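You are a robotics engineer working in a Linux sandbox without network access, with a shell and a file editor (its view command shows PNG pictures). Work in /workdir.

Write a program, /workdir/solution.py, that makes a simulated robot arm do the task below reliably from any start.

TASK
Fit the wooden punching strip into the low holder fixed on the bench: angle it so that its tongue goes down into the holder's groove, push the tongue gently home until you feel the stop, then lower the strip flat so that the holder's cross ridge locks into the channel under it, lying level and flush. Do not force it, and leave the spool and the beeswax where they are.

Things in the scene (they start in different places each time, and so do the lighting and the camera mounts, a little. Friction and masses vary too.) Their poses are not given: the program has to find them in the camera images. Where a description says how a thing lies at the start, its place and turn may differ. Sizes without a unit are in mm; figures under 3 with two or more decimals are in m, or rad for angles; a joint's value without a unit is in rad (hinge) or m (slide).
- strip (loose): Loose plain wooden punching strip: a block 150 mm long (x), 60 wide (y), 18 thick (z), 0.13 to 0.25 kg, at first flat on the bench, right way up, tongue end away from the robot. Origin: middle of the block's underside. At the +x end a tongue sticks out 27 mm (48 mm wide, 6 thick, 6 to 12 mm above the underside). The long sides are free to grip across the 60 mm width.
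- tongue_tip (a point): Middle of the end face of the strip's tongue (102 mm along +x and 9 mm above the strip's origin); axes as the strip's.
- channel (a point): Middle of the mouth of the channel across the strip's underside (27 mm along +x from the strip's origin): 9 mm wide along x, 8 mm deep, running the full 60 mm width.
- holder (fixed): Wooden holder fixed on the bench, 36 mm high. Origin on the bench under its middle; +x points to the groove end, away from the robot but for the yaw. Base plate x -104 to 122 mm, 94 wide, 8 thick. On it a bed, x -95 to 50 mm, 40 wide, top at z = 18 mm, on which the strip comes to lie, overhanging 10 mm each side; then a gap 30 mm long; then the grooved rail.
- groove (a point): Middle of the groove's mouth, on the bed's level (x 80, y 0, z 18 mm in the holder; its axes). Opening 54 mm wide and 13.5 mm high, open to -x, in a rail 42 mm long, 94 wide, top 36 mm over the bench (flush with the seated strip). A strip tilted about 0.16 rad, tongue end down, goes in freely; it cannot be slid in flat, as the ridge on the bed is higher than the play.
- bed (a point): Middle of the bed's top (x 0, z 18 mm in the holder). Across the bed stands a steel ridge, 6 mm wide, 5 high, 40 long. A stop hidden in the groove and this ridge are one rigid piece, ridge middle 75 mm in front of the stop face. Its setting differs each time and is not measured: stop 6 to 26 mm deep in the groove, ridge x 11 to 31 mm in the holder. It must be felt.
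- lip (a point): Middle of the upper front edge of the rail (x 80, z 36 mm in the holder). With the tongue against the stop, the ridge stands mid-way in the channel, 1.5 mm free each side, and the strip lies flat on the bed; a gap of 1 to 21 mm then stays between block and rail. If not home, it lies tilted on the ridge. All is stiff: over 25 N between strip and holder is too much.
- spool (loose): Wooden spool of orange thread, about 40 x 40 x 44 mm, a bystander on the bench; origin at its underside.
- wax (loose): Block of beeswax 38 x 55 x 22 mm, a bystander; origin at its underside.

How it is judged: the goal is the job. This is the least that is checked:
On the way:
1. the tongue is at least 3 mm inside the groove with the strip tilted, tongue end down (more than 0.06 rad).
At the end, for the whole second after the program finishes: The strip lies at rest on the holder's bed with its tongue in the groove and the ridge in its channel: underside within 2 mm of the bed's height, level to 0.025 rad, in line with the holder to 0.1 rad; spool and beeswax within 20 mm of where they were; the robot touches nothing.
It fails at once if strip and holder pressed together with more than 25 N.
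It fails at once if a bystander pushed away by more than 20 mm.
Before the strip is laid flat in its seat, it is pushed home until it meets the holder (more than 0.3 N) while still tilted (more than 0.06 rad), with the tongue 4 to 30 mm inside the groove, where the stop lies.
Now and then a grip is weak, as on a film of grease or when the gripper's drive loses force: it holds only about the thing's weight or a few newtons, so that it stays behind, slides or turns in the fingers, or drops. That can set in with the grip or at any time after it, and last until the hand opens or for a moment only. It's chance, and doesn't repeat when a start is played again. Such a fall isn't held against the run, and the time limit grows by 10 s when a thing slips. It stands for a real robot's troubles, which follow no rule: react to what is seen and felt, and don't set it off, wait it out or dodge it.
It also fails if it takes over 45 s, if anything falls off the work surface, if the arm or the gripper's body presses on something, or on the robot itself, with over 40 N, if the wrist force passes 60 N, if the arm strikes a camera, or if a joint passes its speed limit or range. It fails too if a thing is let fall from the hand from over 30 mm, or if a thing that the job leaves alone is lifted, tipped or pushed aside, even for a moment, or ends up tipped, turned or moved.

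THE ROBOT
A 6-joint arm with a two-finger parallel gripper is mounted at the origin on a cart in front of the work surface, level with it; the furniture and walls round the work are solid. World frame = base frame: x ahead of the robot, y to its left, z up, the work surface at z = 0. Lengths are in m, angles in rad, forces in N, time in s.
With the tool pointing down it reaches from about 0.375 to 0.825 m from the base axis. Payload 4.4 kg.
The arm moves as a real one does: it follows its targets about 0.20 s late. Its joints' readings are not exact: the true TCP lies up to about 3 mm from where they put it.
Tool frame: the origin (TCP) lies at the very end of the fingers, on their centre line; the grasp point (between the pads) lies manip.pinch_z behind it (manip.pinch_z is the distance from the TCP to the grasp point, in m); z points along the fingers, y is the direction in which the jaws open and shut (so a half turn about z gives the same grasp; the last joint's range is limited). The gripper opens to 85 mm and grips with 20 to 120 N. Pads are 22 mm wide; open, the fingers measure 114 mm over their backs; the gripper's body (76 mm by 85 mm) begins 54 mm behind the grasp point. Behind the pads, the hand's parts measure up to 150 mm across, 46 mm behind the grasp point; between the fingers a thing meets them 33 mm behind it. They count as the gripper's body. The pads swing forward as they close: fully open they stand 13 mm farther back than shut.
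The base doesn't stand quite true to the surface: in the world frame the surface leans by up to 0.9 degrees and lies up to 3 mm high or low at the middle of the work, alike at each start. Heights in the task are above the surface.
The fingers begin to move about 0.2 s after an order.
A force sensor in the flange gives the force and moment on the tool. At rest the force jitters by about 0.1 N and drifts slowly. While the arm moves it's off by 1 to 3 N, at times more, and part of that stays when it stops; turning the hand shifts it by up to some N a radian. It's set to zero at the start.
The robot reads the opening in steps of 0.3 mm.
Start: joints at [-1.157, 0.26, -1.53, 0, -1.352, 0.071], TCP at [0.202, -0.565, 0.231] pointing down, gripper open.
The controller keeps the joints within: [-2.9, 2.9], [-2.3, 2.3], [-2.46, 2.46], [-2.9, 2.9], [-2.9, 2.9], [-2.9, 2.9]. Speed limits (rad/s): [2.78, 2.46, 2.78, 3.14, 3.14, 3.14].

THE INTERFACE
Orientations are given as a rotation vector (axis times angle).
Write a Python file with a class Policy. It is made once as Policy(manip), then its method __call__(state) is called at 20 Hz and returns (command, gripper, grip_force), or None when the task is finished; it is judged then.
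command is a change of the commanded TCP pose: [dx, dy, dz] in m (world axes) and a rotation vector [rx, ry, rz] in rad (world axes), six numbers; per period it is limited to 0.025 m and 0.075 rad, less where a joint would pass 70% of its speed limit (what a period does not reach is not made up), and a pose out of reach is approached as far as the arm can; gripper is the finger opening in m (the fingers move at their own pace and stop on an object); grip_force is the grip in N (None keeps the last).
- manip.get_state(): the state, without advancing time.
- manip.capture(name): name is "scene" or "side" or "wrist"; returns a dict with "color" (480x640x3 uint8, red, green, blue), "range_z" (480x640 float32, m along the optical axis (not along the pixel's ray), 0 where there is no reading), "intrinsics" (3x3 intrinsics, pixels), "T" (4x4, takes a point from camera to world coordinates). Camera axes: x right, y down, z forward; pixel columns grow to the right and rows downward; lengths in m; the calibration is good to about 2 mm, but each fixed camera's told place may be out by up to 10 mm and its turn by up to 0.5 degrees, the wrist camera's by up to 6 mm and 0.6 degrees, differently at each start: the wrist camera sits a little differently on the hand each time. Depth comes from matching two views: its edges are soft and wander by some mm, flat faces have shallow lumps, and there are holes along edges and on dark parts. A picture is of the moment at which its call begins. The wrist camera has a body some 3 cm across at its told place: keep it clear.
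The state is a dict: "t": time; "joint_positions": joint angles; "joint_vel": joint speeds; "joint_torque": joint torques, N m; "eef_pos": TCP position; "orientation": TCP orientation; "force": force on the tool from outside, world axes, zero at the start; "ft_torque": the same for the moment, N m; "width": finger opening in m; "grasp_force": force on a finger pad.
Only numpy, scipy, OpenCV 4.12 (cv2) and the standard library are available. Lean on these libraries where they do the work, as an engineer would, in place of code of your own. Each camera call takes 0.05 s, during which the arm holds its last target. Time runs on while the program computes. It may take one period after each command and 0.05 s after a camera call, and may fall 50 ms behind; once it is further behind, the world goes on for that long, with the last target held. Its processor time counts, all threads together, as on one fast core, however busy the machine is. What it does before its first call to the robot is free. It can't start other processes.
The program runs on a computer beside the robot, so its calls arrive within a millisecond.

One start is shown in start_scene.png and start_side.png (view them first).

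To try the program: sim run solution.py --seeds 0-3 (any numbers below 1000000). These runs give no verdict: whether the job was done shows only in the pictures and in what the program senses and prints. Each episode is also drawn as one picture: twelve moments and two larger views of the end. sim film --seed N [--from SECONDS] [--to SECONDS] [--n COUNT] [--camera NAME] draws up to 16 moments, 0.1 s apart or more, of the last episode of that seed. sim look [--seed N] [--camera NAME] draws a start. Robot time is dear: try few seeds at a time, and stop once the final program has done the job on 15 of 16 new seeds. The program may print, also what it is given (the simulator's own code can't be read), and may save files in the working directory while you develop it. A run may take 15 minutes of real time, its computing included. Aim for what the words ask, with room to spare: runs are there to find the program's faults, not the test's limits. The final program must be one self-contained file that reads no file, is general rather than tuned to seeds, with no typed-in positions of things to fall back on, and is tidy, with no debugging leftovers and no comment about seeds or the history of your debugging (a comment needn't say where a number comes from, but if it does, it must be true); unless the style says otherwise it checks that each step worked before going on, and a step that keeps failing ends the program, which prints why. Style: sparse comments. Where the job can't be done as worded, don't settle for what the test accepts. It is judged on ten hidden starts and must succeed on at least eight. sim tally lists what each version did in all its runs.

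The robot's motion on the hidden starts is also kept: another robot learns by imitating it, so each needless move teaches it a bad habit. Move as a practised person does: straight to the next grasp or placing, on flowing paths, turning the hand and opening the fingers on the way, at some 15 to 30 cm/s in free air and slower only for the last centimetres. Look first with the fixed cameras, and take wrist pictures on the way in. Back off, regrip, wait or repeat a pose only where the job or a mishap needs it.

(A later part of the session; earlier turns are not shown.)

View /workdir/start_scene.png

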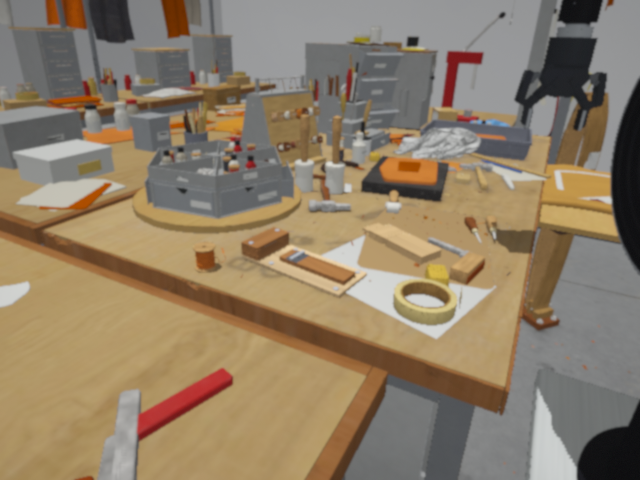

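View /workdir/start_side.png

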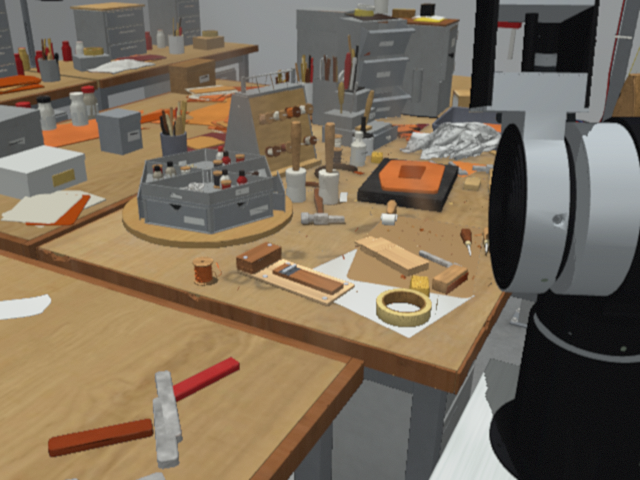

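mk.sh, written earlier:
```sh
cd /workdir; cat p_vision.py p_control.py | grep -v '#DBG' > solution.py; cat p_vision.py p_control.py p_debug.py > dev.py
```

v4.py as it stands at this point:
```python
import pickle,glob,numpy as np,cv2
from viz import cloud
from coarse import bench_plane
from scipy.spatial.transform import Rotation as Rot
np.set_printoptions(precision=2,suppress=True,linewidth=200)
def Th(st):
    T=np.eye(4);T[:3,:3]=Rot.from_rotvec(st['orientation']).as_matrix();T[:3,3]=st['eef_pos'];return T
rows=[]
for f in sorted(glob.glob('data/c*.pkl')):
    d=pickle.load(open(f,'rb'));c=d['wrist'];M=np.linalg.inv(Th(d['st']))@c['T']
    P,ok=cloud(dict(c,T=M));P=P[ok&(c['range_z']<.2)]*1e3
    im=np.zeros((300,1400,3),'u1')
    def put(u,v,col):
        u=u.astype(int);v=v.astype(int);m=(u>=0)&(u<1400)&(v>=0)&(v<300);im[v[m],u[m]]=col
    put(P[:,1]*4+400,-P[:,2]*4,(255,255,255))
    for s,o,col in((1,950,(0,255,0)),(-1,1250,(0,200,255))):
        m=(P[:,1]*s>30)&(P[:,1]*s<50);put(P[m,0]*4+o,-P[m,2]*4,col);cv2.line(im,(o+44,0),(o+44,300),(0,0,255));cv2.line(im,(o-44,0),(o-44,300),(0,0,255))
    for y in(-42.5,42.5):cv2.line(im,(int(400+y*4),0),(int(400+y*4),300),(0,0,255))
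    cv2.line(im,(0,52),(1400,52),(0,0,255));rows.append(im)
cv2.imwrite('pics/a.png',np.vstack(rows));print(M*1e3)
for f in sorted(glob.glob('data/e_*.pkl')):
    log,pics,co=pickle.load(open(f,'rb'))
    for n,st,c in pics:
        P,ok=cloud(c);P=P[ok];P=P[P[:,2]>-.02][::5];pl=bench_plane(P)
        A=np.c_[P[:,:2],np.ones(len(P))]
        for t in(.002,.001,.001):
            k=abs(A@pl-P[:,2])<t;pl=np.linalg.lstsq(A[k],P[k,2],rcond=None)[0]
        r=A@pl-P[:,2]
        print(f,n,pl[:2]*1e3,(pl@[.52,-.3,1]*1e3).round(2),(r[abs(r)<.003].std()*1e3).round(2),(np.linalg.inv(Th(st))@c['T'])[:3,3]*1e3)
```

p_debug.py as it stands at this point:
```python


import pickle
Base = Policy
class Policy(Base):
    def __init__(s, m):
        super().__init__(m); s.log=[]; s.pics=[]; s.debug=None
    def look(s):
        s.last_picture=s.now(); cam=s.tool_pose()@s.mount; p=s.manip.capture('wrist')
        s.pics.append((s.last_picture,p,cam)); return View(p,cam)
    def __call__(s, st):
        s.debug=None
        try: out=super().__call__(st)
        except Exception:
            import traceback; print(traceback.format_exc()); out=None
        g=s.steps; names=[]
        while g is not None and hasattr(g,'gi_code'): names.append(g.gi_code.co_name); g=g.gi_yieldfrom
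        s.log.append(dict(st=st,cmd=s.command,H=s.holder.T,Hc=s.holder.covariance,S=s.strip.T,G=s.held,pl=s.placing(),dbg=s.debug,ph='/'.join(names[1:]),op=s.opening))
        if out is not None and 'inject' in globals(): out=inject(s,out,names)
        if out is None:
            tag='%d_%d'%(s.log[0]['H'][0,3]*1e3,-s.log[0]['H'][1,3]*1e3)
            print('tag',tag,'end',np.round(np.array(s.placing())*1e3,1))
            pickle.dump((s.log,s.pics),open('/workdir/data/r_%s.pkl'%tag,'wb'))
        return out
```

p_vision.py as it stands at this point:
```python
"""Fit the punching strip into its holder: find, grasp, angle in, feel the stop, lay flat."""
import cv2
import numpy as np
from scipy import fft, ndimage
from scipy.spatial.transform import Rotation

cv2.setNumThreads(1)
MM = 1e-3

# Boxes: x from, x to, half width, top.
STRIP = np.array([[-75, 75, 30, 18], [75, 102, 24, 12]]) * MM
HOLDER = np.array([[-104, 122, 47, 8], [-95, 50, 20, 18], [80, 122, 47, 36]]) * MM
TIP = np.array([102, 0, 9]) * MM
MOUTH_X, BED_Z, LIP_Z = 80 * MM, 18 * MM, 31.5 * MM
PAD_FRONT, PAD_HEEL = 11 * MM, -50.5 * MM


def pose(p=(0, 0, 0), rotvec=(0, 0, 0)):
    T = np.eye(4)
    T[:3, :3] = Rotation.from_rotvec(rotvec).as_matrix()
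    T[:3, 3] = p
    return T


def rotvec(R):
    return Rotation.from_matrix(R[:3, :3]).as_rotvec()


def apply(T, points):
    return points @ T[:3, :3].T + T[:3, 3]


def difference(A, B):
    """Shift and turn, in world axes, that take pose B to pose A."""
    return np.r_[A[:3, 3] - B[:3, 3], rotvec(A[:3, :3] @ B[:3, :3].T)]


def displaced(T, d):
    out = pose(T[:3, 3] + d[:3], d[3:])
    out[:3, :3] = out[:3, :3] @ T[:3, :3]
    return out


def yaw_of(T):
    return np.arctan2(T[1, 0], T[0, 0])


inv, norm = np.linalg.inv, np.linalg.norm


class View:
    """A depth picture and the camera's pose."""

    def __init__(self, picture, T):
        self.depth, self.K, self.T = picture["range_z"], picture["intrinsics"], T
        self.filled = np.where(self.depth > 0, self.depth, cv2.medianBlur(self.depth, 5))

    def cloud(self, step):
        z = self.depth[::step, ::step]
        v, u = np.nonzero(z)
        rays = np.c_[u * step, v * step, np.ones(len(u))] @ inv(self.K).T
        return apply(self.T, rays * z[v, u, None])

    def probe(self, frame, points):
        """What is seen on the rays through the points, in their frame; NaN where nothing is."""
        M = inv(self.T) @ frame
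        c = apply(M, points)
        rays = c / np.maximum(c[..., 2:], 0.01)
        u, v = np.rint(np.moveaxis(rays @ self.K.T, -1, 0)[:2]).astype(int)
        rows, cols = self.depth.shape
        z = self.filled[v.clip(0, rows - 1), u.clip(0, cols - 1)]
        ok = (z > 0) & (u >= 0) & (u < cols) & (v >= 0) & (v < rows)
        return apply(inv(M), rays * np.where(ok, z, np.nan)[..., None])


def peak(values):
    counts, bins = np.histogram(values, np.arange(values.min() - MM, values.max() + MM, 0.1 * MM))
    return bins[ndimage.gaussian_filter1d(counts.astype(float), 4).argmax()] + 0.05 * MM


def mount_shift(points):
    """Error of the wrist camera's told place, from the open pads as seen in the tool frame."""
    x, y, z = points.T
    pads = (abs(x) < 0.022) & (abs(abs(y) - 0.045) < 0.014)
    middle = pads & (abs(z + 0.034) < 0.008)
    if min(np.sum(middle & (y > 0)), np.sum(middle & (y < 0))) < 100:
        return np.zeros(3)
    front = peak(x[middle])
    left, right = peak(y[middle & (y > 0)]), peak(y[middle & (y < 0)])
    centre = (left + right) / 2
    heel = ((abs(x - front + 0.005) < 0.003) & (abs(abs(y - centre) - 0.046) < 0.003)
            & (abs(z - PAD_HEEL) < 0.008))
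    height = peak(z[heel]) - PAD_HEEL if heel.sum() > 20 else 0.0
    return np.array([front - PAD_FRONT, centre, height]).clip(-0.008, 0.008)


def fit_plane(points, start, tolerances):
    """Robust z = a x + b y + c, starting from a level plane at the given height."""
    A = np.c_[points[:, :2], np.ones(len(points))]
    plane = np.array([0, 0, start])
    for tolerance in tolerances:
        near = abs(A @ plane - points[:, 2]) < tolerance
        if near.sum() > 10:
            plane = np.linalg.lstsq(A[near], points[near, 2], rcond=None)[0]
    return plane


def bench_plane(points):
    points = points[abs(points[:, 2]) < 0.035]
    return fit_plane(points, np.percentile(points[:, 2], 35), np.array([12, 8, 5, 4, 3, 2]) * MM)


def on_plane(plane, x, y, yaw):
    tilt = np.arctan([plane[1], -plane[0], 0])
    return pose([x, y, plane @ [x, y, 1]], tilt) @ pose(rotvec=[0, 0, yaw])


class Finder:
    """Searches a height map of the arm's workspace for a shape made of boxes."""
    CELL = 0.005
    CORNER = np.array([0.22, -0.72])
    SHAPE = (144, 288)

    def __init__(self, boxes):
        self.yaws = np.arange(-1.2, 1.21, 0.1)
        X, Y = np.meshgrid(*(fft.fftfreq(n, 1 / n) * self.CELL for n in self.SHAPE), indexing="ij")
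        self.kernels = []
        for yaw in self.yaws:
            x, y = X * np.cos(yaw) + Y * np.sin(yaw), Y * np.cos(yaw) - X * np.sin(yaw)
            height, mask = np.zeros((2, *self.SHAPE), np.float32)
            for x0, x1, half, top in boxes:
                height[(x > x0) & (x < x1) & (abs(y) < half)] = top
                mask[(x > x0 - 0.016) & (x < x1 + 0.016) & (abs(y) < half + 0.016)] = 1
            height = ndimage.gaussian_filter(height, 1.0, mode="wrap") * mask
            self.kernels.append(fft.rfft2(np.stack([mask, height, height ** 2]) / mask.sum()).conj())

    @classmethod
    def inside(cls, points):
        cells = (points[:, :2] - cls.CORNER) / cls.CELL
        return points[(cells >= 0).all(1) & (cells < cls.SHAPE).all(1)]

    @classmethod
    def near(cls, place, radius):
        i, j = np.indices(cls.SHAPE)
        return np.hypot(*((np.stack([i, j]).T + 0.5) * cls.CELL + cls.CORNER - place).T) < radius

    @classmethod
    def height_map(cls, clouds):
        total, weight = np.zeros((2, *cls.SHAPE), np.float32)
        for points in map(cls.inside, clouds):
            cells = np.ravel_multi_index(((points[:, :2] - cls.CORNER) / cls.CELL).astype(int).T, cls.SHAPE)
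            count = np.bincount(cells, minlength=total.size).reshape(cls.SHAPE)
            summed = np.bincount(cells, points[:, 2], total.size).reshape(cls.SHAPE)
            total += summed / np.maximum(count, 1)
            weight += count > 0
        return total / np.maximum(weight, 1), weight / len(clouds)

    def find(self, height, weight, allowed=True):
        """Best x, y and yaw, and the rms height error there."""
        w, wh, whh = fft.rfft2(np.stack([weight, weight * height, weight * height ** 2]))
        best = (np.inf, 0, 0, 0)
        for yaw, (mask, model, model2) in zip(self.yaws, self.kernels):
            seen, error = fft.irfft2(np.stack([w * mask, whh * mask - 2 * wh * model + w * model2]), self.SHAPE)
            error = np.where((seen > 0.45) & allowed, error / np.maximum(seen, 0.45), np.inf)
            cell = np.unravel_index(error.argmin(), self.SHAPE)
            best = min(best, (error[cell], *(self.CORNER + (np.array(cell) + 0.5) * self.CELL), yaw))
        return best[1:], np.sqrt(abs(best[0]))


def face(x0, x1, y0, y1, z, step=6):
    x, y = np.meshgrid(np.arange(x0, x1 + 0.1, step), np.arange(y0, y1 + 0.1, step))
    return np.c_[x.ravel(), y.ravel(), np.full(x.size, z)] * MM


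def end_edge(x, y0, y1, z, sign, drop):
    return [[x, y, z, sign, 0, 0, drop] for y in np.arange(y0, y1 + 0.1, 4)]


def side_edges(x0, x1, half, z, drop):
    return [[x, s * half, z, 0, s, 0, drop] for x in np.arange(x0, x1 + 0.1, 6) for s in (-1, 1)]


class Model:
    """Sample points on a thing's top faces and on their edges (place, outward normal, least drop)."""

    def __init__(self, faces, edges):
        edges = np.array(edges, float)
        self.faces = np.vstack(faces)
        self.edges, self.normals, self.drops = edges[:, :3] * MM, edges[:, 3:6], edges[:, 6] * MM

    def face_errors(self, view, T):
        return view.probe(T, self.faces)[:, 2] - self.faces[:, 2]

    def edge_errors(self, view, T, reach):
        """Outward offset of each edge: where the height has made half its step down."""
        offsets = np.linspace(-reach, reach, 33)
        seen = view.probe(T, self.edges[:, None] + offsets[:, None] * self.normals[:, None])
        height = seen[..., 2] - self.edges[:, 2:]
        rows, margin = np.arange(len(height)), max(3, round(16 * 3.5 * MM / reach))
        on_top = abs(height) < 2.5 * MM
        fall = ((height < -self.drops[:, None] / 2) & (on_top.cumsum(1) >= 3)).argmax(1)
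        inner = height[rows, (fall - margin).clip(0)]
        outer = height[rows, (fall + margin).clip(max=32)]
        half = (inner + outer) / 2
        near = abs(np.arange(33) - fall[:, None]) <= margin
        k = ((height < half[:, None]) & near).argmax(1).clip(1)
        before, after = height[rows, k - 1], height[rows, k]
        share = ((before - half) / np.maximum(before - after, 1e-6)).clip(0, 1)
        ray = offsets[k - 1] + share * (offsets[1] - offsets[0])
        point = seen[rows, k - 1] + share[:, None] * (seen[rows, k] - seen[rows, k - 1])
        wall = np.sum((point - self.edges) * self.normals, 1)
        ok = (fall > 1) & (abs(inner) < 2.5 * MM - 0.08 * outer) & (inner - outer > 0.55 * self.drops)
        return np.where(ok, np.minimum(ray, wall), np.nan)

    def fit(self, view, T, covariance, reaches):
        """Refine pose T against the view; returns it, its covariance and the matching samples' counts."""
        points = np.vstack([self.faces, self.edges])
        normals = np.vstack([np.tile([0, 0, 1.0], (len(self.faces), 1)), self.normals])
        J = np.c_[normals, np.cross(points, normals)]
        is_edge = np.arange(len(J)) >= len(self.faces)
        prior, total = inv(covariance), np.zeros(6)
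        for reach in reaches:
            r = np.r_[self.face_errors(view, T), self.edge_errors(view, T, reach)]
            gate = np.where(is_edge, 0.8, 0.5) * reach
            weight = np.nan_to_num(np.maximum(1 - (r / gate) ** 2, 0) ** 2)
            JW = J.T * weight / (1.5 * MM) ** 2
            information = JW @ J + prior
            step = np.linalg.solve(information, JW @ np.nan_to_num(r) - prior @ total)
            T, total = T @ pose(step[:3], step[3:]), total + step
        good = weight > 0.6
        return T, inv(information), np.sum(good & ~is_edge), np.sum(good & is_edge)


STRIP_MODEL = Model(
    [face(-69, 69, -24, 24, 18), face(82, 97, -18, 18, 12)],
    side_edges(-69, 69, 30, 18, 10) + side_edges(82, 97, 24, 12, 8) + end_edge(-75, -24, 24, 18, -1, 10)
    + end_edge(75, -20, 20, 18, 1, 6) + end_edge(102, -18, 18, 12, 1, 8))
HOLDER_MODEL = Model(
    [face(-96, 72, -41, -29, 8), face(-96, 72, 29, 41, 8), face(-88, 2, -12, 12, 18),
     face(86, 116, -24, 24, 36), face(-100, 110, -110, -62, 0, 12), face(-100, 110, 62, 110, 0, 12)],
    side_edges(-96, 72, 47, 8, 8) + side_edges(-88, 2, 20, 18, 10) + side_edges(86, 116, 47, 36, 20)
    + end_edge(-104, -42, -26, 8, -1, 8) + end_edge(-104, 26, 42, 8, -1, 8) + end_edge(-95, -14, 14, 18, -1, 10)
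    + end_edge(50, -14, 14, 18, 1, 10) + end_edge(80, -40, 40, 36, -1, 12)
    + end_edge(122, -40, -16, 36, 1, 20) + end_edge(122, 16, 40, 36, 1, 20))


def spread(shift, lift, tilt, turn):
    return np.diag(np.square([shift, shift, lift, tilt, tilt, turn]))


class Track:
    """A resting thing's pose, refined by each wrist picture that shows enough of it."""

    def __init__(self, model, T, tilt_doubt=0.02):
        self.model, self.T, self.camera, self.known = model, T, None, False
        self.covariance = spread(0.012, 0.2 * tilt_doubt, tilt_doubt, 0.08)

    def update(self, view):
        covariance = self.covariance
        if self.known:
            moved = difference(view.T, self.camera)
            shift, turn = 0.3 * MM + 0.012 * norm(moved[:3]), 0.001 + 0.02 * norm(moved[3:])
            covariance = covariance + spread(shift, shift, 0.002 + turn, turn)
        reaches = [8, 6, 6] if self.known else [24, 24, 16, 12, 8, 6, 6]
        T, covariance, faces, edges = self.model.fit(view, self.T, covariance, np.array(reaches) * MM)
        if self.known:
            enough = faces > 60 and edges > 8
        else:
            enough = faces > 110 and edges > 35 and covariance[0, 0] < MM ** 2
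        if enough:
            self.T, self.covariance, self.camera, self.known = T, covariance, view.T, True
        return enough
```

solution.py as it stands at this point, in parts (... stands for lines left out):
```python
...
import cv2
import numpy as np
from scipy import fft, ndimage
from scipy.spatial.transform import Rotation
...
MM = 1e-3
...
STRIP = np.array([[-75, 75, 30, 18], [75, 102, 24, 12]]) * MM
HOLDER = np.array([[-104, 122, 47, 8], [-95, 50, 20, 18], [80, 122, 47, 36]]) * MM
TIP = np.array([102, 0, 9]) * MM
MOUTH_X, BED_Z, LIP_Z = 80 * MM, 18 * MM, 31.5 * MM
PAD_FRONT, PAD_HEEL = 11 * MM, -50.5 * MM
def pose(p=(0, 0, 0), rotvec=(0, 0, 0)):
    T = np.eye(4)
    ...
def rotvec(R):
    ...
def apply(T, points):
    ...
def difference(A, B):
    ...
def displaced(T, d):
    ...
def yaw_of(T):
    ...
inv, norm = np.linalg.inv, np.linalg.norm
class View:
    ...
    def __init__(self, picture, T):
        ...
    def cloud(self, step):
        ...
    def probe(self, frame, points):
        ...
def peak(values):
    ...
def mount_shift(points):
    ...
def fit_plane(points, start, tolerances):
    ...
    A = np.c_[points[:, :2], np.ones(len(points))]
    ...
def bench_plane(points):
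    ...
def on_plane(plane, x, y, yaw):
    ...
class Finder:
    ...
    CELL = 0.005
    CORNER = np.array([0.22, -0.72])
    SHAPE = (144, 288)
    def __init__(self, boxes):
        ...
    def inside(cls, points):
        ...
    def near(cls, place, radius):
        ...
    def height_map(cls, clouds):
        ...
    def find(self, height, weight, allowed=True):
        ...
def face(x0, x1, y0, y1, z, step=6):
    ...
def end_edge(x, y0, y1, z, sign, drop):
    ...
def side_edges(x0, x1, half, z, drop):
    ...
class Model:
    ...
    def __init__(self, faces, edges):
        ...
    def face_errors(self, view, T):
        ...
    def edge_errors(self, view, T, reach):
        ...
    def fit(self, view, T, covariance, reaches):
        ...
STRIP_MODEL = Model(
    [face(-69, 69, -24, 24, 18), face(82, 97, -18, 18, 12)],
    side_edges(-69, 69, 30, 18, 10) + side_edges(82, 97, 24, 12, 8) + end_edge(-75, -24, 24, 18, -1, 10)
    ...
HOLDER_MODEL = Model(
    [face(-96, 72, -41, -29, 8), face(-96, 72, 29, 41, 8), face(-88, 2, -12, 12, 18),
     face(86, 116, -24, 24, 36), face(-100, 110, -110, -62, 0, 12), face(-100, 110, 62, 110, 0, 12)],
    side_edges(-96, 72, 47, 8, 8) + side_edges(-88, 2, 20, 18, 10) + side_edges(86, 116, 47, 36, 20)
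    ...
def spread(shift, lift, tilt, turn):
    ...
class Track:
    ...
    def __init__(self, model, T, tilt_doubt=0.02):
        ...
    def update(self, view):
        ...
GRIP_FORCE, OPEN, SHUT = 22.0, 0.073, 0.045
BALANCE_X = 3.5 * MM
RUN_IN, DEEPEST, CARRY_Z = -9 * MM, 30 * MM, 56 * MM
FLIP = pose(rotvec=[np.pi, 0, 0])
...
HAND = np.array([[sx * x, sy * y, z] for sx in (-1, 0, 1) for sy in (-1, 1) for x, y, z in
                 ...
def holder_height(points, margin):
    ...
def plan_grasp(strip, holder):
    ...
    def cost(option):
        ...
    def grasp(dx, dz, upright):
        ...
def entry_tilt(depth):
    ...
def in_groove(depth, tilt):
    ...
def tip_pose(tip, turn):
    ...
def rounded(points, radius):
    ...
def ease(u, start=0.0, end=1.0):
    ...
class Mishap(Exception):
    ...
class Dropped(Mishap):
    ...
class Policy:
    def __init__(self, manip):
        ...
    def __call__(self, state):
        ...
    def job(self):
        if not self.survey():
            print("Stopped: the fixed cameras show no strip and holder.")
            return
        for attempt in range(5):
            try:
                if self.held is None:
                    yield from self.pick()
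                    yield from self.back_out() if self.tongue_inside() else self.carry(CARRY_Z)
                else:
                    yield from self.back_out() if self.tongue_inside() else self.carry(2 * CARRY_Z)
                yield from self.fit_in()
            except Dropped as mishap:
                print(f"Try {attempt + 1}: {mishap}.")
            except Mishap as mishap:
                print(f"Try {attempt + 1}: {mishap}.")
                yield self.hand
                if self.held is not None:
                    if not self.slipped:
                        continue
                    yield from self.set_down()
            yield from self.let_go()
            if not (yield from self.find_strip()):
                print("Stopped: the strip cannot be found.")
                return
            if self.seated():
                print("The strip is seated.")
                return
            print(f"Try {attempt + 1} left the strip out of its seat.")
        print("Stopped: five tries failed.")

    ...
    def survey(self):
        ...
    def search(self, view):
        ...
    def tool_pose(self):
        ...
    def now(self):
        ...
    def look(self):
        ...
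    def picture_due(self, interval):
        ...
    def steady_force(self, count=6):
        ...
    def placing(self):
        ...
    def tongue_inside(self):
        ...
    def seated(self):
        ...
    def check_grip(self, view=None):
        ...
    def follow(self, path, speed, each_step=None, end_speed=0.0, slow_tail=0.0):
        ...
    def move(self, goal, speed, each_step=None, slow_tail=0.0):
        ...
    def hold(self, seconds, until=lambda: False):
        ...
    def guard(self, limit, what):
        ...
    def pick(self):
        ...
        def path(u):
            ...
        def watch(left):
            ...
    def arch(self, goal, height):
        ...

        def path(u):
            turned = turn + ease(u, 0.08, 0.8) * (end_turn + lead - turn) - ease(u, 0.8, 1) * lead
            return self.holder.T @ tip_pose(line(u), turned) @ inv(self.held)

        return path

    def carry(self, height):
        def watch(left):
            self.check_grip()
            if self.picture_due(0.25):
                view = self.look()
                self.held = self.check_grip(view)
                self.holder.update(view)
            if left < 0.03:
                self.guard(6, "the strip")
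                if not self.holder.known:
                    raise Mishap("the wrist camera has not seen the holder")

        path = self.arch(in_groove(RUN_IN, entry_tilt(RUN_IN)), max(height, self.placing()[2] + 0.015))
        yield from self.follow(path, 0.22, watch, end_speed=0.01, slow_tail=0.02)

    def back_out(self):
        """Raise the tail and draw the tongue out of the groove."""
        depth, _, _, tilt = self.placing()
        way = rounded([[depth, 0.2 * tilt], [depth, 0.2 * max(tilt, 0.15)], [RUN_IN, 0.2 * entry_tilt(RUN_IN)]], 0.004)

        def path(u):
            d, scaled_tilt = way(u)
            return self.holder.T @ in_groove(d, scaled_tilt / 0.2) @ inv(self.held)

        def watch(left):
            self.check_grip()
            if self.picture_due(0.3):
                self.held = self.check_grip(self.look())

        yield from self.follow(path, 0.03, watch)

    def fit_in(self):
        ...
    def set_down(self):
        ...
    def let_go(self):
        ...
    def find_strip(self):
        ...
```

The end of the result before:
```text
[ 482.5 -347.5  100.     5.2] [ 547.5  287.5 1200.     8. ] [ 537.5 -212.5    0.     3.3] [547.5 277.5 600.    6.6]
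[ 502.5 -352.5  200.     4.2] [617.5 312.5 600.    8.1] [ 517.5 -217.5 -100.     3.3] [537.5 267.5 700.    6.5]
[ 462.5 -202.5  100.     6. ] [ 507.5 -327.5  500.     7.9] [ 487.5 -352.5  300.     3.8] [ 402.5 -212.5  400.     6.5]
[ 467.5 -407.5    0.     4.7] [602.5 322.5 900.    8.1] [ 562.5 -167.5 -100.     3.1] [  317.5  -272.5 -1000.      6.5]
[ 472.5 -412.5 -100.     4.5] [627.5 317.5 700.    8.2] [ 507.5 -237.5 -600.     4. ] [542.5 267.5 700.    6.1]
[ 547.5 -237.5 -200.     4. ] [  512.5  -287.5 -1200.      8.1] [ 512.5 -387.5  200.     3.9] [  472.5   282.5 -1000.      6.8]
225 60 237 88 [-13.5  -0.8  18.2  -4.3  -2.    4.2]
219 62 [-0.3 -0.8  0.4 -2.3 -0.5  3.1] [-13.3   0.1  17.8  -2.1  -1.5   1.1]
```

```bash
cd /workdir; cat > summ.py <<'E'
import pickle,sys,glob,os
from p_vision import *
np.set_printoptions(precision=1,suppress=True,linewidth=220)
fs=sorted(glob.glob('data/r_*.pkl'),key=os.path.getmtime)[-int(sys.argv[1]):]
for f in fs:
    log,pics=pickle.load(open(f,'rb'))
    D=[l for l in log if l['dbg']];ph=[];
    for l in log:
        p=l['ph'].split('/')[0]
        if not ph or ph[-1][0]!=p:ph.append((p,l['st']['t']))
    print(f[7:-4],' '.join('%s@%.1f'%p for p in ph))
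    if D:
        F=np.array([l['dbg'][2] for l in D]);pre=[l for l in D if not l['dbg'][3] and l['pl'][0]>-.001];st=[l for l in D if l['dbg'][3]]
        pl=np.array([l['pl'] for l in pre])*1e3
        if len(pl):print('   maxF',abs(F).max(0),'search y',pl[:,1].min().round(1),pl[:,1].max().round(1),'floor gap',(pl[:,2]-21).min().round(1),'lip gap',(28.5-pl[:,2]-pl[:,0]*pl[:,3]/1e3).min().round(1),'stop',[round(l['dbg'][3]*1e3,1) for l in st[:1]],'Fz pre',np.max([abs(l['dbg'][2][2]) for l in pre]).round(1),'pushmin',np.min([-l['dbg'][2][0] for l in st if l['pl'][3]<.13] or [0]).round(1), 'Fzmax',F[:,2].max().round(1))
    l=log[-1];print('   end',difference(inv(l['H'])@l['S'],np.eye(4))*1e3,'yaws',round(yaw_of(l['H']),2),round(yaw_of(log[0]['S']),2))
E
sim run dev.py --seeds 2-7; python3 summ.py 6
```

```text
seed 2: ran (13.5 s)
  peaks (forces smoothed over 0.04 s; joint_speed as a share of its limit): {'wrist_N': 15.15, 'joint_speed': 0.21}
  printed:
    The strip is seated.
    tag 482_347 end [ 8.1 -0.  27.  -2.2]
seed 3: ran (14.15 s)
  peaks (forces smoothed over 0.04 s; joint_speed as a share of its limit): {'wrist_N': 12.14, 'joint_speed': 0.16}
  printed:
    The strip is seated.
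    tag 467_407 end [ 7.9  0.1 27.  -1.8]
seed 4: ran (14.5 s)
  peaks (forces smoothed over 0.04 s; joint_speed as a share of its limit): {'wrist_N': 11.59, 'joint_speed': 0.27}
  printed:
    The strip is seated.
    tag 547_237 end [16.5  0.2 27.3 -2. ]
seed 5: stopped at 15.10 s: the program stopped with an error, or used up its computing time (15.1 s)
  peaks (forces smoothed over 0.04 s; joint_speed as a share of its limit): {'wrist_N': 12.95, 'joint_speed': 0.23}
  printed:
    Traceback (most recent call last):
      File "/workdir/dev.py", line 751, in __call__
        pickle.dump((s.log,s.pics),open('/workdir/data/r_%s.pkl'%tag,'wb'))
        ~~~~~~~~~~~^^^^^^^^^^^^^^^^^^^^^^^^^^^^^^^^^^^^^^^^^^^^^^^^^^^^^^^^
    OSError: [Errno 27] File too large
    The strip is seated.
    tag 472_412 end [26.6  0.2 26.7  0.4]
seed 6: ran (9.85 s)
  peaks (forces smoothed over 0.04 s; joint_speed as a share of its limit): {'wrist_N': 7.27, 'joint_speed': 0.25}
  printed:
    Try 1: the wrist camera has not seen the holder.
    Try 2: the wrist camera has not seen the holder.
    Try 3: the wrist camera has not seen the holder.
    Try 4: the wrist camera has not seen the holder.
    Try 5: the wrist camera has not seen the holder.
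    Stopped: five tries failed.
    tag 567_197 end [ -7.5  -0.4  77.2 303. ]
seed 7: ran (13.25 s)
  peaks (forces smoothed over 0.04 s; joint_speed as a share of its limit): {'wrist_N': 13.31, 'joint_speed': 0.25}
  printed:
    The strip is seated.
    tag 522_192 end [ 7.8  0.  27.3 -2.3]
seed 2 drawn, picture: /workdir/pics/film_16_2.png
seed 3 drawn, picture: /workdir/pics/film_16_3.png
seed 4 drawn, picture: /workdir/pics/film_16_4.png
seed 5 drawn, picture: /workdir/pics/film_16_5.png
seed 6 drawn, picture: /workdir/pics/film_16_6.png
seed 7 drawn, picture: /workdir/pics/film_16_7.png
6 run
467_407 pick@0.0 carry@4.5 fit_in@6.9 let_go@11.9 @12.8
   maxF [7.9 0.8 1. ] search y -1.0 0.1 floor gap 2.1 lip gap 2.0 stop [np.float64(7.4)] Fz pre 0.7 pushmin -0.7 Fzmax 1.0
   end [-14.1   0.6  17.8  -5.5  -1.8  -4.8] yaws 0.02 -0.1
547_237 pick@0.0 carry@4.0 fit_in@6.0 let_go@12.2 @13.2
   maxF [8.3 1.1 2.3] search y -0.3 1.5 floor gap 2.7 lip gap 1.5 stop [np.float64(16.9)] Fz pre 1.1 pushmin 0.1 Fzmax 2.3
   end [-5.5  0.5 18.1 -3.3 -2.  -3.5] yaws -0.2 0.2
482_347 pick@0.0 carry@4.3 fit_in@6.2 let_go@11.2 @12.2
   maxF [6.9 0.8 1.5] search y -0.6 0.0 floor gap 3.0 lip gap 1.9 stop [np.float64(7.4)] Fz pre 0.9 pushmin 0.4 Fzmax 1.5
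   end [-13.8   0.1  17.8  -4.3  -2.2  -1.5] yaws 0.1 0.0
Traceback (most recent call last):
  File "/workdir/summ.py", line 6, in <module>
    log,pics=pickle.load(open(f,'rb'))
             ~~~~~~~~~~~^^^^^^^^^^^^^^
_pickle.UnpicklingError: pickle data was truncated
```

```bash
cd /workdir; rm data/r_472_412.pkl; sed -i "s/s.pics.append((s.last_picture,p,cam))/s.pics.append((s.last_picture,dict(p,color=p['color'][::4,::4].copy()),cam)); s.pics=s.pics[-44:]/" p_debug.py; cat > v5.py <<'E'
from solution import *
import pickle,sys
np.set_printoptions(precision=1,suppress=True,linewidth=200)
log,pics=pickle.load(open('data/r_%s.pkl'%sys.argv[1],'rb'));ims=[]
t0,t1=map(float,sys.argv[2:4])
for t,p,cam in pics:
    if not t0<=t<=t1:continue
    l=[l for l in log if l['st']['t']>=t-.001][0];v=View(p,cam);im=cv2.resize(p['color'][...,::-1],(640,480)).copy()
    S=l['S'] if l['G'] is None else pose(l['st']['eef_pos'],l['st']['orientation'])@l['G']
    for M,T0,col in((HOLDER_MODEL,l['H'],(0,255,0)),(STRIP_MODEL,S,(255,0,0))):
        T,c,f,e=M.fit(v,T0,spread(.012,.004,.02,.08),np.array([24,24,16,12,8,6,6])*MM)
        print('%.2f'%t,f,e,np.sqrt(np.diag(c))[:2]*1e3,difference(T,np.eye(4))*1e3,end=' | ')
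        q=apply(inv(cam)@T0,M.edges)@v.K.T
        for u in q[:,:2]/q[:,2:]:cv2.circle(im,tuple(u.astype(int)),2,col,-1)
    print();cv2.putText(im,'%.2f'%t,(5,30),0,1,(0,0,255),2);ims.append(cv2.resize(im,(480,360)))
ims=ims[:20]
while len(ims)%4:ims.append(ims[0]*0)
cv2.imwrite('pics/a.png',np.vstack([np.hstack(ims[i:i+4]) for i in range(0,len(ims),4)]))
E
python3 v5.py 567_197 0 9
```

View /workdir/pics/a.png

```text
1.05 0 0 [12. 12.] [ 567.5 -197.5    0.     0.     0.  -100. ] | 1.05 121 41 [0.4 0.4] [ 498.  -446.7    1.6   -3.1    3.8  101. ] | 
1.35 3 0 [12. 12.] [ 567.5 -197.5    1.    -2.6    0.8 -100. ] | 1.35 196 56 [0.4 0.3] [ 497.5 -447.     1.     1.3   11.4   92.6] | 
1.65 9 0 [12. 12.] [ 567.5 -197.5    0.4    0.9    6.  -100. ] | 1.65 191 56 [0.4 0.3] [ 496.5 -447.     0.7    2.7   13.5   95.8] | 
1.95 21 0 [12. 12.] [ 567.5 -197.5   -0.1    4.6   18.8 -100.1] | 1.95 200 59 [0.4 0.3] [ 497.2 -447.5    0.7   -4.3   11.5   96.9] | 
2.25 22 0 [12. 12.] [ 567.5 -197.5   -0.2   -1.4    8.7 -100. ] | 2.25 215 76 [0.3 0.2] [ 497.2 -447.8    0.8    4.8   15.2   95.9] | 
2.55 0 0 [12. 12.] [ 567.5 -197.5    0.     0.     0.  -100. ] | 2.55 232 82 [0.3 0.2] [ 497.3 -448.1    0.8   -1.    12.7   92.5] | 
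2.85 0 0 [12. 12.] [ 567.5 -197.5    0.     0.     0.  -100. ] | 2.85 224 63 [0.5 0.2] [ 497.3 -448.1    0.9   -1.5   13.8   93.4] | 
3.90 0 0 [12. 12.] [ 567.5 -197.5    0.     0.     0.  -100. ] | 3.90 170 38 [0.5 0.5] [ 497.6 -448.1    0.9   -2.8   14.3   96.3] | 
4.15 0 0 [12. 12.] [ 567.5 -197.5    0.     0.     0.  -100. ] | 4.15 171 38 [0.5 0.5] [ 497.4 -448.3    1.    -1.2   15.7   96.9] | 
4.40 0 0 [12. 12.] [ 567.5 -197.5    0.     0.     0.  -100. ] | 4.40 169 36 [0.5 0.6] [ 495.  -441.2   27.3    3.    27.6   82.1] | 
4.65 26 0 [12. 12.] [ 567.5 -197.5   -0.4    1.5   18.6 -100. ] | 4.65 171 27 [0.5 1. ] [ 506.4 -404.1   62.6   -4.9   59.    47.3] | 
4.90 68 28 [0.7 0.4] [ 565.3 -201.9   -0.9   -4.1   18.1  -73.8] | 4.90 172 29 [0.5 0.6] [ 507.2 -351.1   68.5   13.6  154.1    1.5] | 
5.15 144 35 [0.5 0.4] [ 564.9 -202.    -0.4    6.7   11.8  -74.9] | 5.15 169 28 [0.5 0.6] [ 515.2 -301.2   77.3    8.9  238.2  -61. ] | 
5.40 131 36 [1.5 0.4] [ 566.5 -202.3   -0.8   -0.6   12.3  -75. ] | 5.40 169 28 [0.5 0.7] [ 523.2 -252.9   82.2    2.   302.8  -89.7] | 
5.65 118 12 [12.   0.5] [ 567.  -202.4   -1.1   -1.9   12.7  -78.2] | 5.65 172 20 [0.5 1.3] [ 529.2 -215.4   79.9    7.7  309.   -83.4] | 
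5.90 118 17 [12.   0.4] [ 567.  -202.2   -1.2   -2.2   12.6  -73.9] | 5.90 170 27 [0.5 0.9] [ 526.  -219.4   86.3   14.8  312.8  -95.8] | 
6.15 97 6 [12.   1.7] [ 567.1 -201.7   -1.2   -2.5   13.3  -87.8] | 6.15 172 21 [0.5 0.8] [ 532.1 -216.8  126.8    3.2  301.5 -105.7] | 
6.40 112 5 [12.   2.4] [ 567.  -201.8   -1.3   -2.2   15.2  -78.3] | 6.40 171 26 [0.5 0.8] [ 541.4 -197.5  110.3    5.5  298.5  -99. ] | 
6.65 108 17 [12.   0.4] [ 567.1 -201.6   -1.3   -1.5   10.7  -81.2] | 6.65 169 23 [0.5 1.1] [ 534.  -195.3   89.3   11.9  322.9  -92.4] | 
6.90 98 6 [12.   1.7] [ 567.  -202.1   -1.3   -1.3   15.6  -65.1] | 6.90 164 23 [0.5 1.1] [ 537.4 -196.   123.2    9.5  300.4  -99.5] | 
7.15 116 5 [12.   2.4] [ 567.  -201.    -1.3   -2.3   14.9  -98.8] | 7.15 170 25 [0.5 1. ] [ 539.8 -196.6   98.7   14.5  304.2  -96.7] | 
7.40 108 11 [12.   0.6] [ 567.1 -201.7   -1.2   -2.4   12.8  -77.3] | 7.40 171 24 [0.5 0.7] [ 535.2 -195.2   95.    15.6  319.5  -97.4] | 
7.65 101 6 [12.   1.7] [ 567.  -202.    -1.4   -1.8   16.7  -70.4] | 7.65 172 20 [0.5 1.2] [ 536.8 -195.6  126.3   10.3  300.9 -102. ] | 
7.90 113 14 [12.   0.4] [ 567.1 -201.9   -1.4   -1.5   15.6  -79.5] | 7.90 172 24 [0.5 1.1] [ 537.4 -195.3   92.6   17.1  315.2  -96.4] | 
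8.15 107 9 [12.   0.8] [ 567.  -202.5   -1.4   -2.3   15.2  -57.3] | 8.15 171 25 [0.5 1.1] [ 534.6 -194.4  102.4   15.7  318.9 -102.8] | 
8.40 101 6 [12.  2.] [ 567.1 -201.4   -1.3   -3.5   13.2  -88.8] | 8.40 169 24 [0.5 0.8] [ 538.7 -194.6  126.4   11.9  294.8 -105.1] |
```

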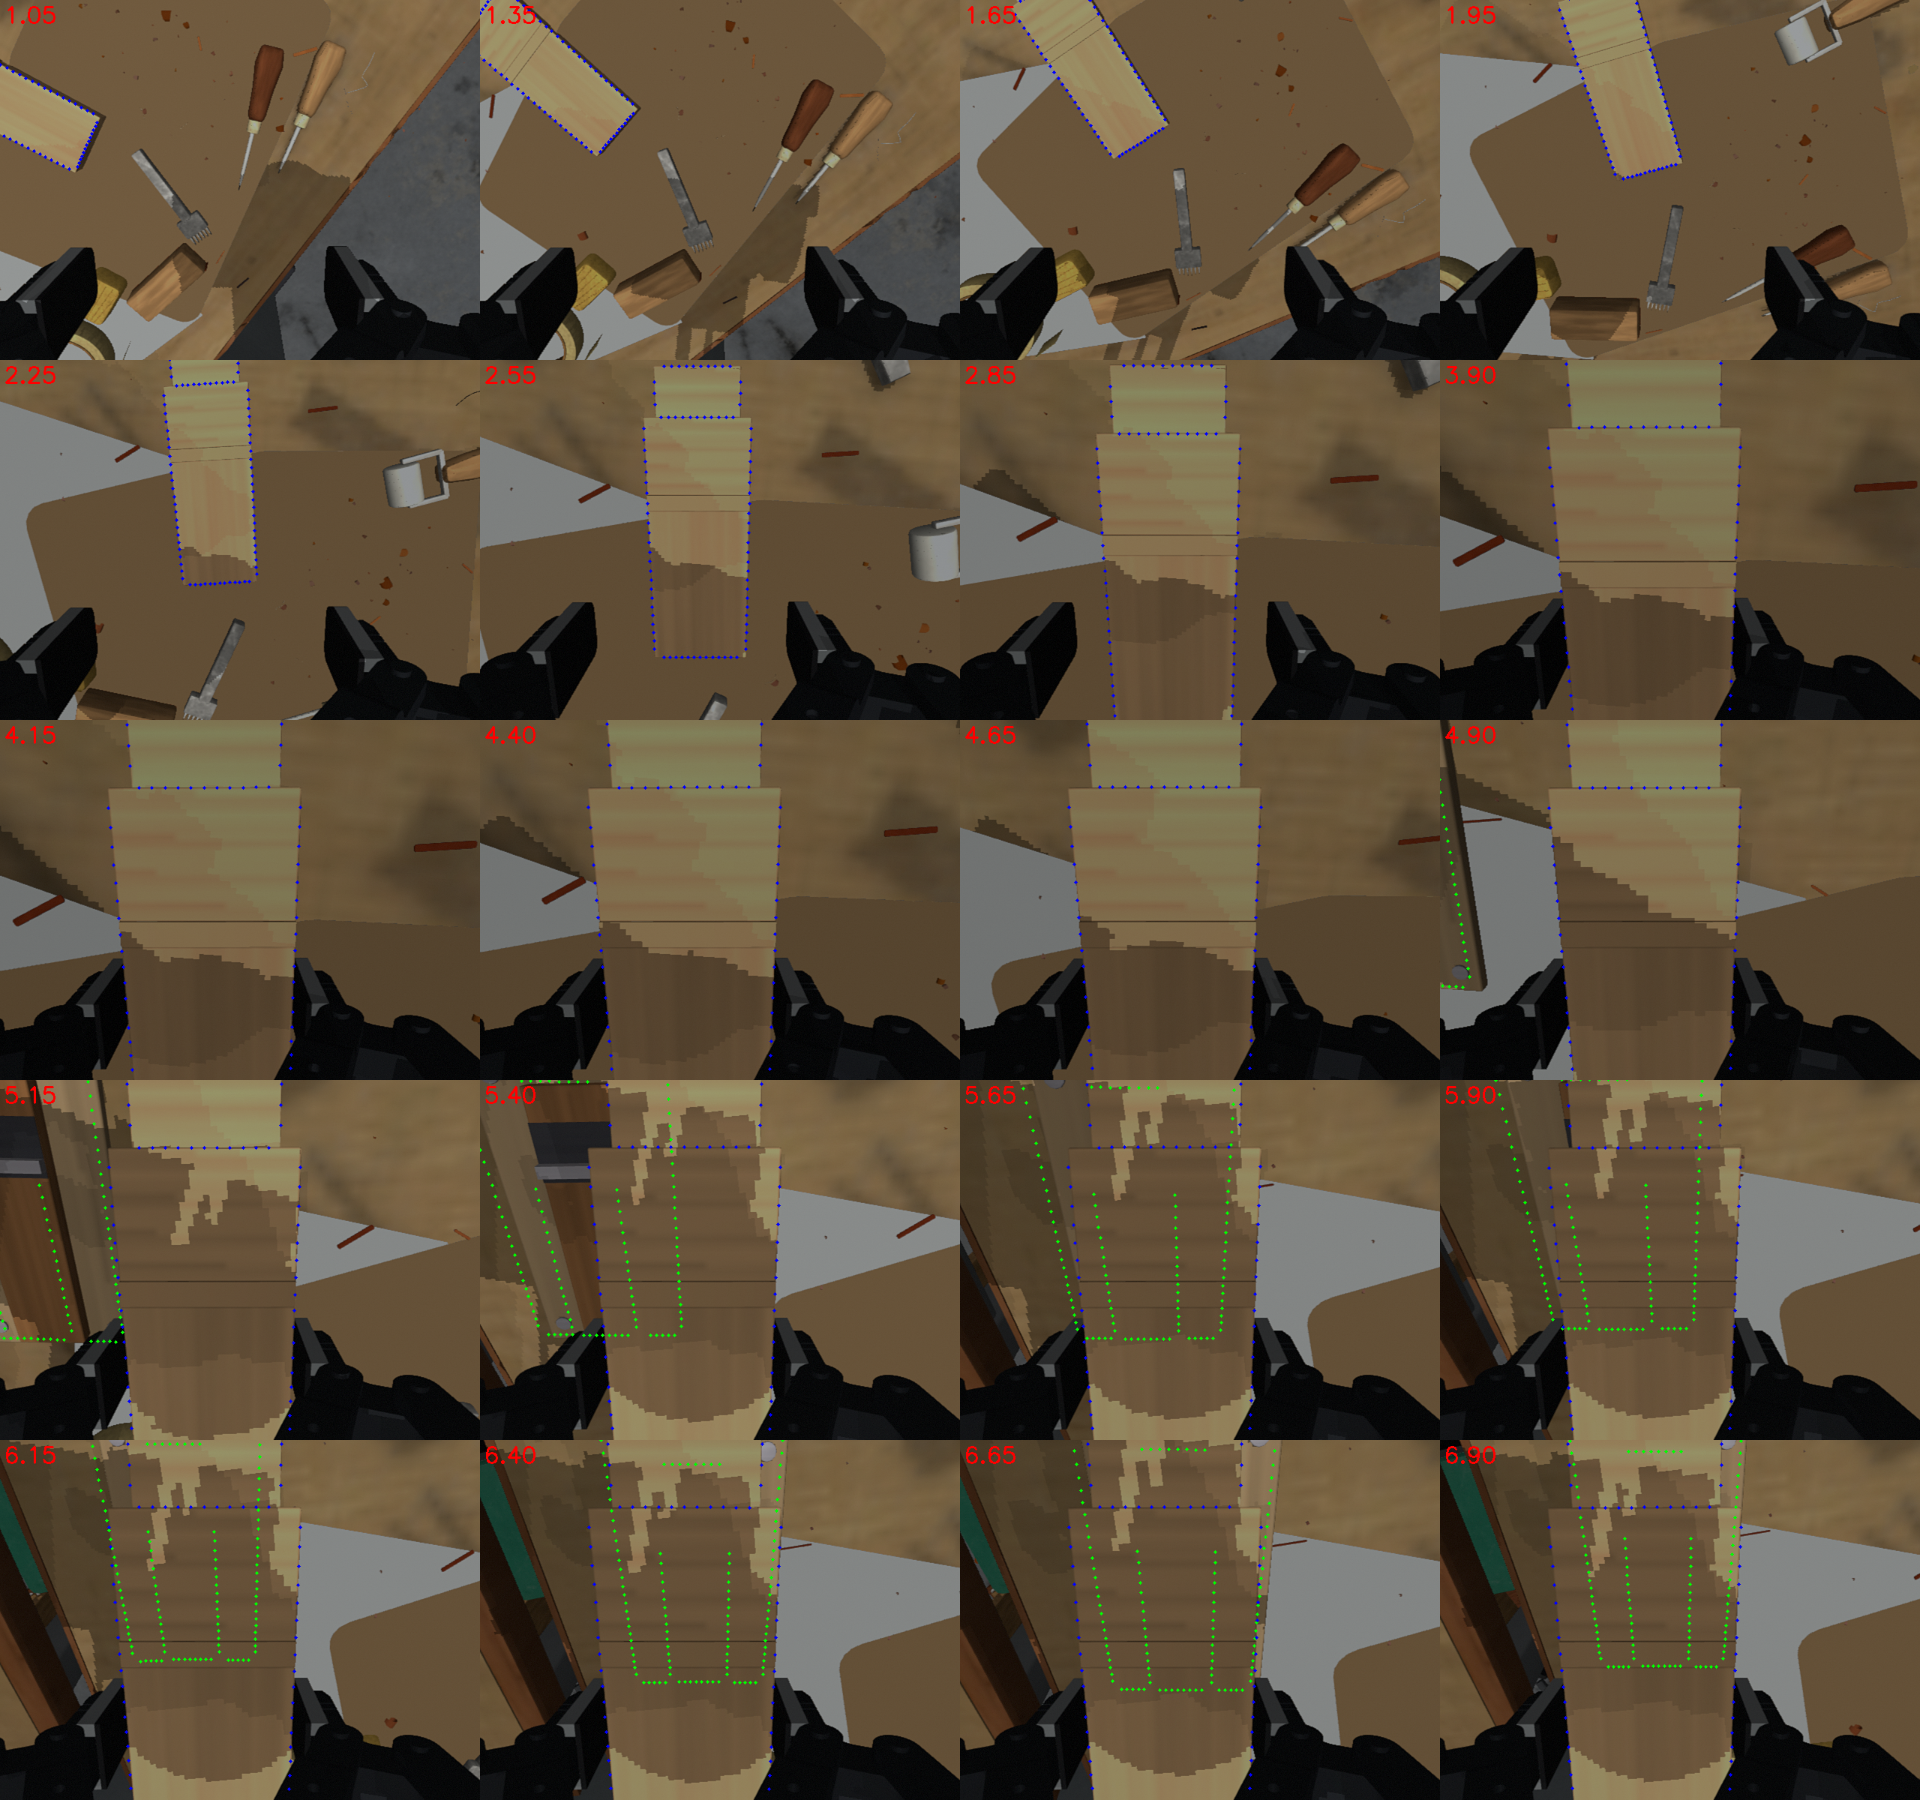

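```bash
cd /workdir; python3 - <<'E'
s=open('p_vision.py').read()
s=s.replace('''    def __init__(self, faces, edges):
        edges = np.array(edges, float)
''','''    def __init__(self, faces, edges, least_faces, least_edges):
        edges = np.array(edges, float)
        self.least_faces, self.least_edges = least_faces, least_edges
''')
s=s.replace("end_edge(102, -18, 18, 12, 1, 8))","end_edge(102, -18, 18, 12, 1, 8), 110, 30)")
s=s.replace("end_edge(122, 16, 40, 36, 1, 20))","end_edge(122, 16, 40, 36, 1, 20), 60, 22)")
s=s.replace("        if self.known:\n            moved","        if self.camera is not None:\n            moved")
a=s.index("        if self.known:\n            enough")
s=s[:a]+'''        if faces < self.model.least_faces or edges < (8 if self.known else self.model.least_edges):
            return False
        self.T, self.covariance, self.camera = T, covariance, view.T
        self.known = self.known or max(covariance[0, 0], covariance[1, 1]) < MM ** 2
        return self.known
'''
open('p_vision.py','w').write(s)
s=open('p_control.py').read()
s=s.replace('''                    yield from self.back_out() if self.tongue_inside() else self.carry(CARRY_Z)
                else:
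                    yield from self.back_out() if self.tongue_inside() else self.carry(2 * CARRY_Z)
''','''                elif not self.tongue_inside():
                    yield from self.look_past()
                yield from self.back_out() if self.tongue_inside() else self.carry()
''')
s=s.replace("def carry(self, height):","def carry(self):").replace("self.picture_due(0.25)","self.picture_due(0.25 if self.holder.known else 0.15)")
s=s.replace('''            if left < 0.03:
                self.guard(6, "the strip")
                if not self.holder.known:
                    raise Mishap("the wrist camera has not seen the holder")
''','''            if left < 0.035:
                self.guard(6, "the strip")
                if not self.holder.known:
                    raise Mishap("the wrist camera has not seen the holder")
''')
s=s.replace("max(height, self.placing()[2] + 0.015))\n        yield from self.follow(path, 0.22","max(CARRY_Z, min(self.placing()[2] + 0.015, 0.075)))\n        yield from self.follow(path, 0.22")
s=s.replace('''    def back_out(self):''','''    def look_past(self):
        """Hold the strip up and aside, to see the holder afresh."""
        side = np.sign((inv(self.holder.T) @ self.strip.T)[1, 3] + 1e-6)
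        path = self.arch(pose([0, 0.09 * side, 0.08]), 0.085)
        yield from self.follow(path, 0.2, lambda left: self.check_grip())
        yield from self.hold(0.15)
        view = self.look()
        self.held = self.check_grip(view)
        self.holder = Track(HOLDER_MODEL, self.holder.T)
        self.holder.update(view)

    def back_out(self):''')
open('p_control.py','w').write(s)
E
sh mk.sh; cat > t3.py <<'E'
from solution import *
import pickle,glob
np.set_printoptions(precision=1,suppress=True,linewidth=200)
for f in glob.glob('data/r_*.pkl'):
    log,pics=pickle.load(open(f,'rb'));tc=[l['st']['t'] for l in log if l['ph'].startswith('carry')][0]
    H=Track(HOLDER_MODEL,log[0]['H']);r=''
    for t,p,cam in pics:
        if tc<=t<tc+2.6: r+=str(int(H.update(View(p,cam))))
    print(f,r,difference(inv(log[-1]['H'])@H.T,np.eye(4))*1e3,'strip rel',(inv(log[0]['H'])@log[0]['S'])[:2,3]*1e3)
E
python3 t3.py
```

```text
data/r_482_347.pkl 0001111111 [ 0.   0.9 -0.5 -0.6  0.6 -3.9] strip rel [ 68.2 128.8]
data/r_502_352.pkl 0011111111 [ 0.1 -0.1  0.  -0.4 -0.1 -0.5] strip rel [ 41.5 129.3]
data/r_522_192.pkl 0000111111 [-1.2  0.7 -0.6  1.5 -2.2 -2.6] strip rel [-108.5 -180.1]
data/r_567_197.pkl 00001111100 [-1.6 -5.  -1.2 -2.4 13.  26.4] strip rel [ -40.2 -250.3]
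data/r_467_407.pkl 0000011111 [ 0.2  1.  -0.2  1.6  0.3 -6.7] strip rel [ 95. 240.]
data/r_547_237.pkl 0001111111 [-1.   0.9 -0.6  2.3  0.5 -5.9] strip rel [  -4.5 -154. ]
```

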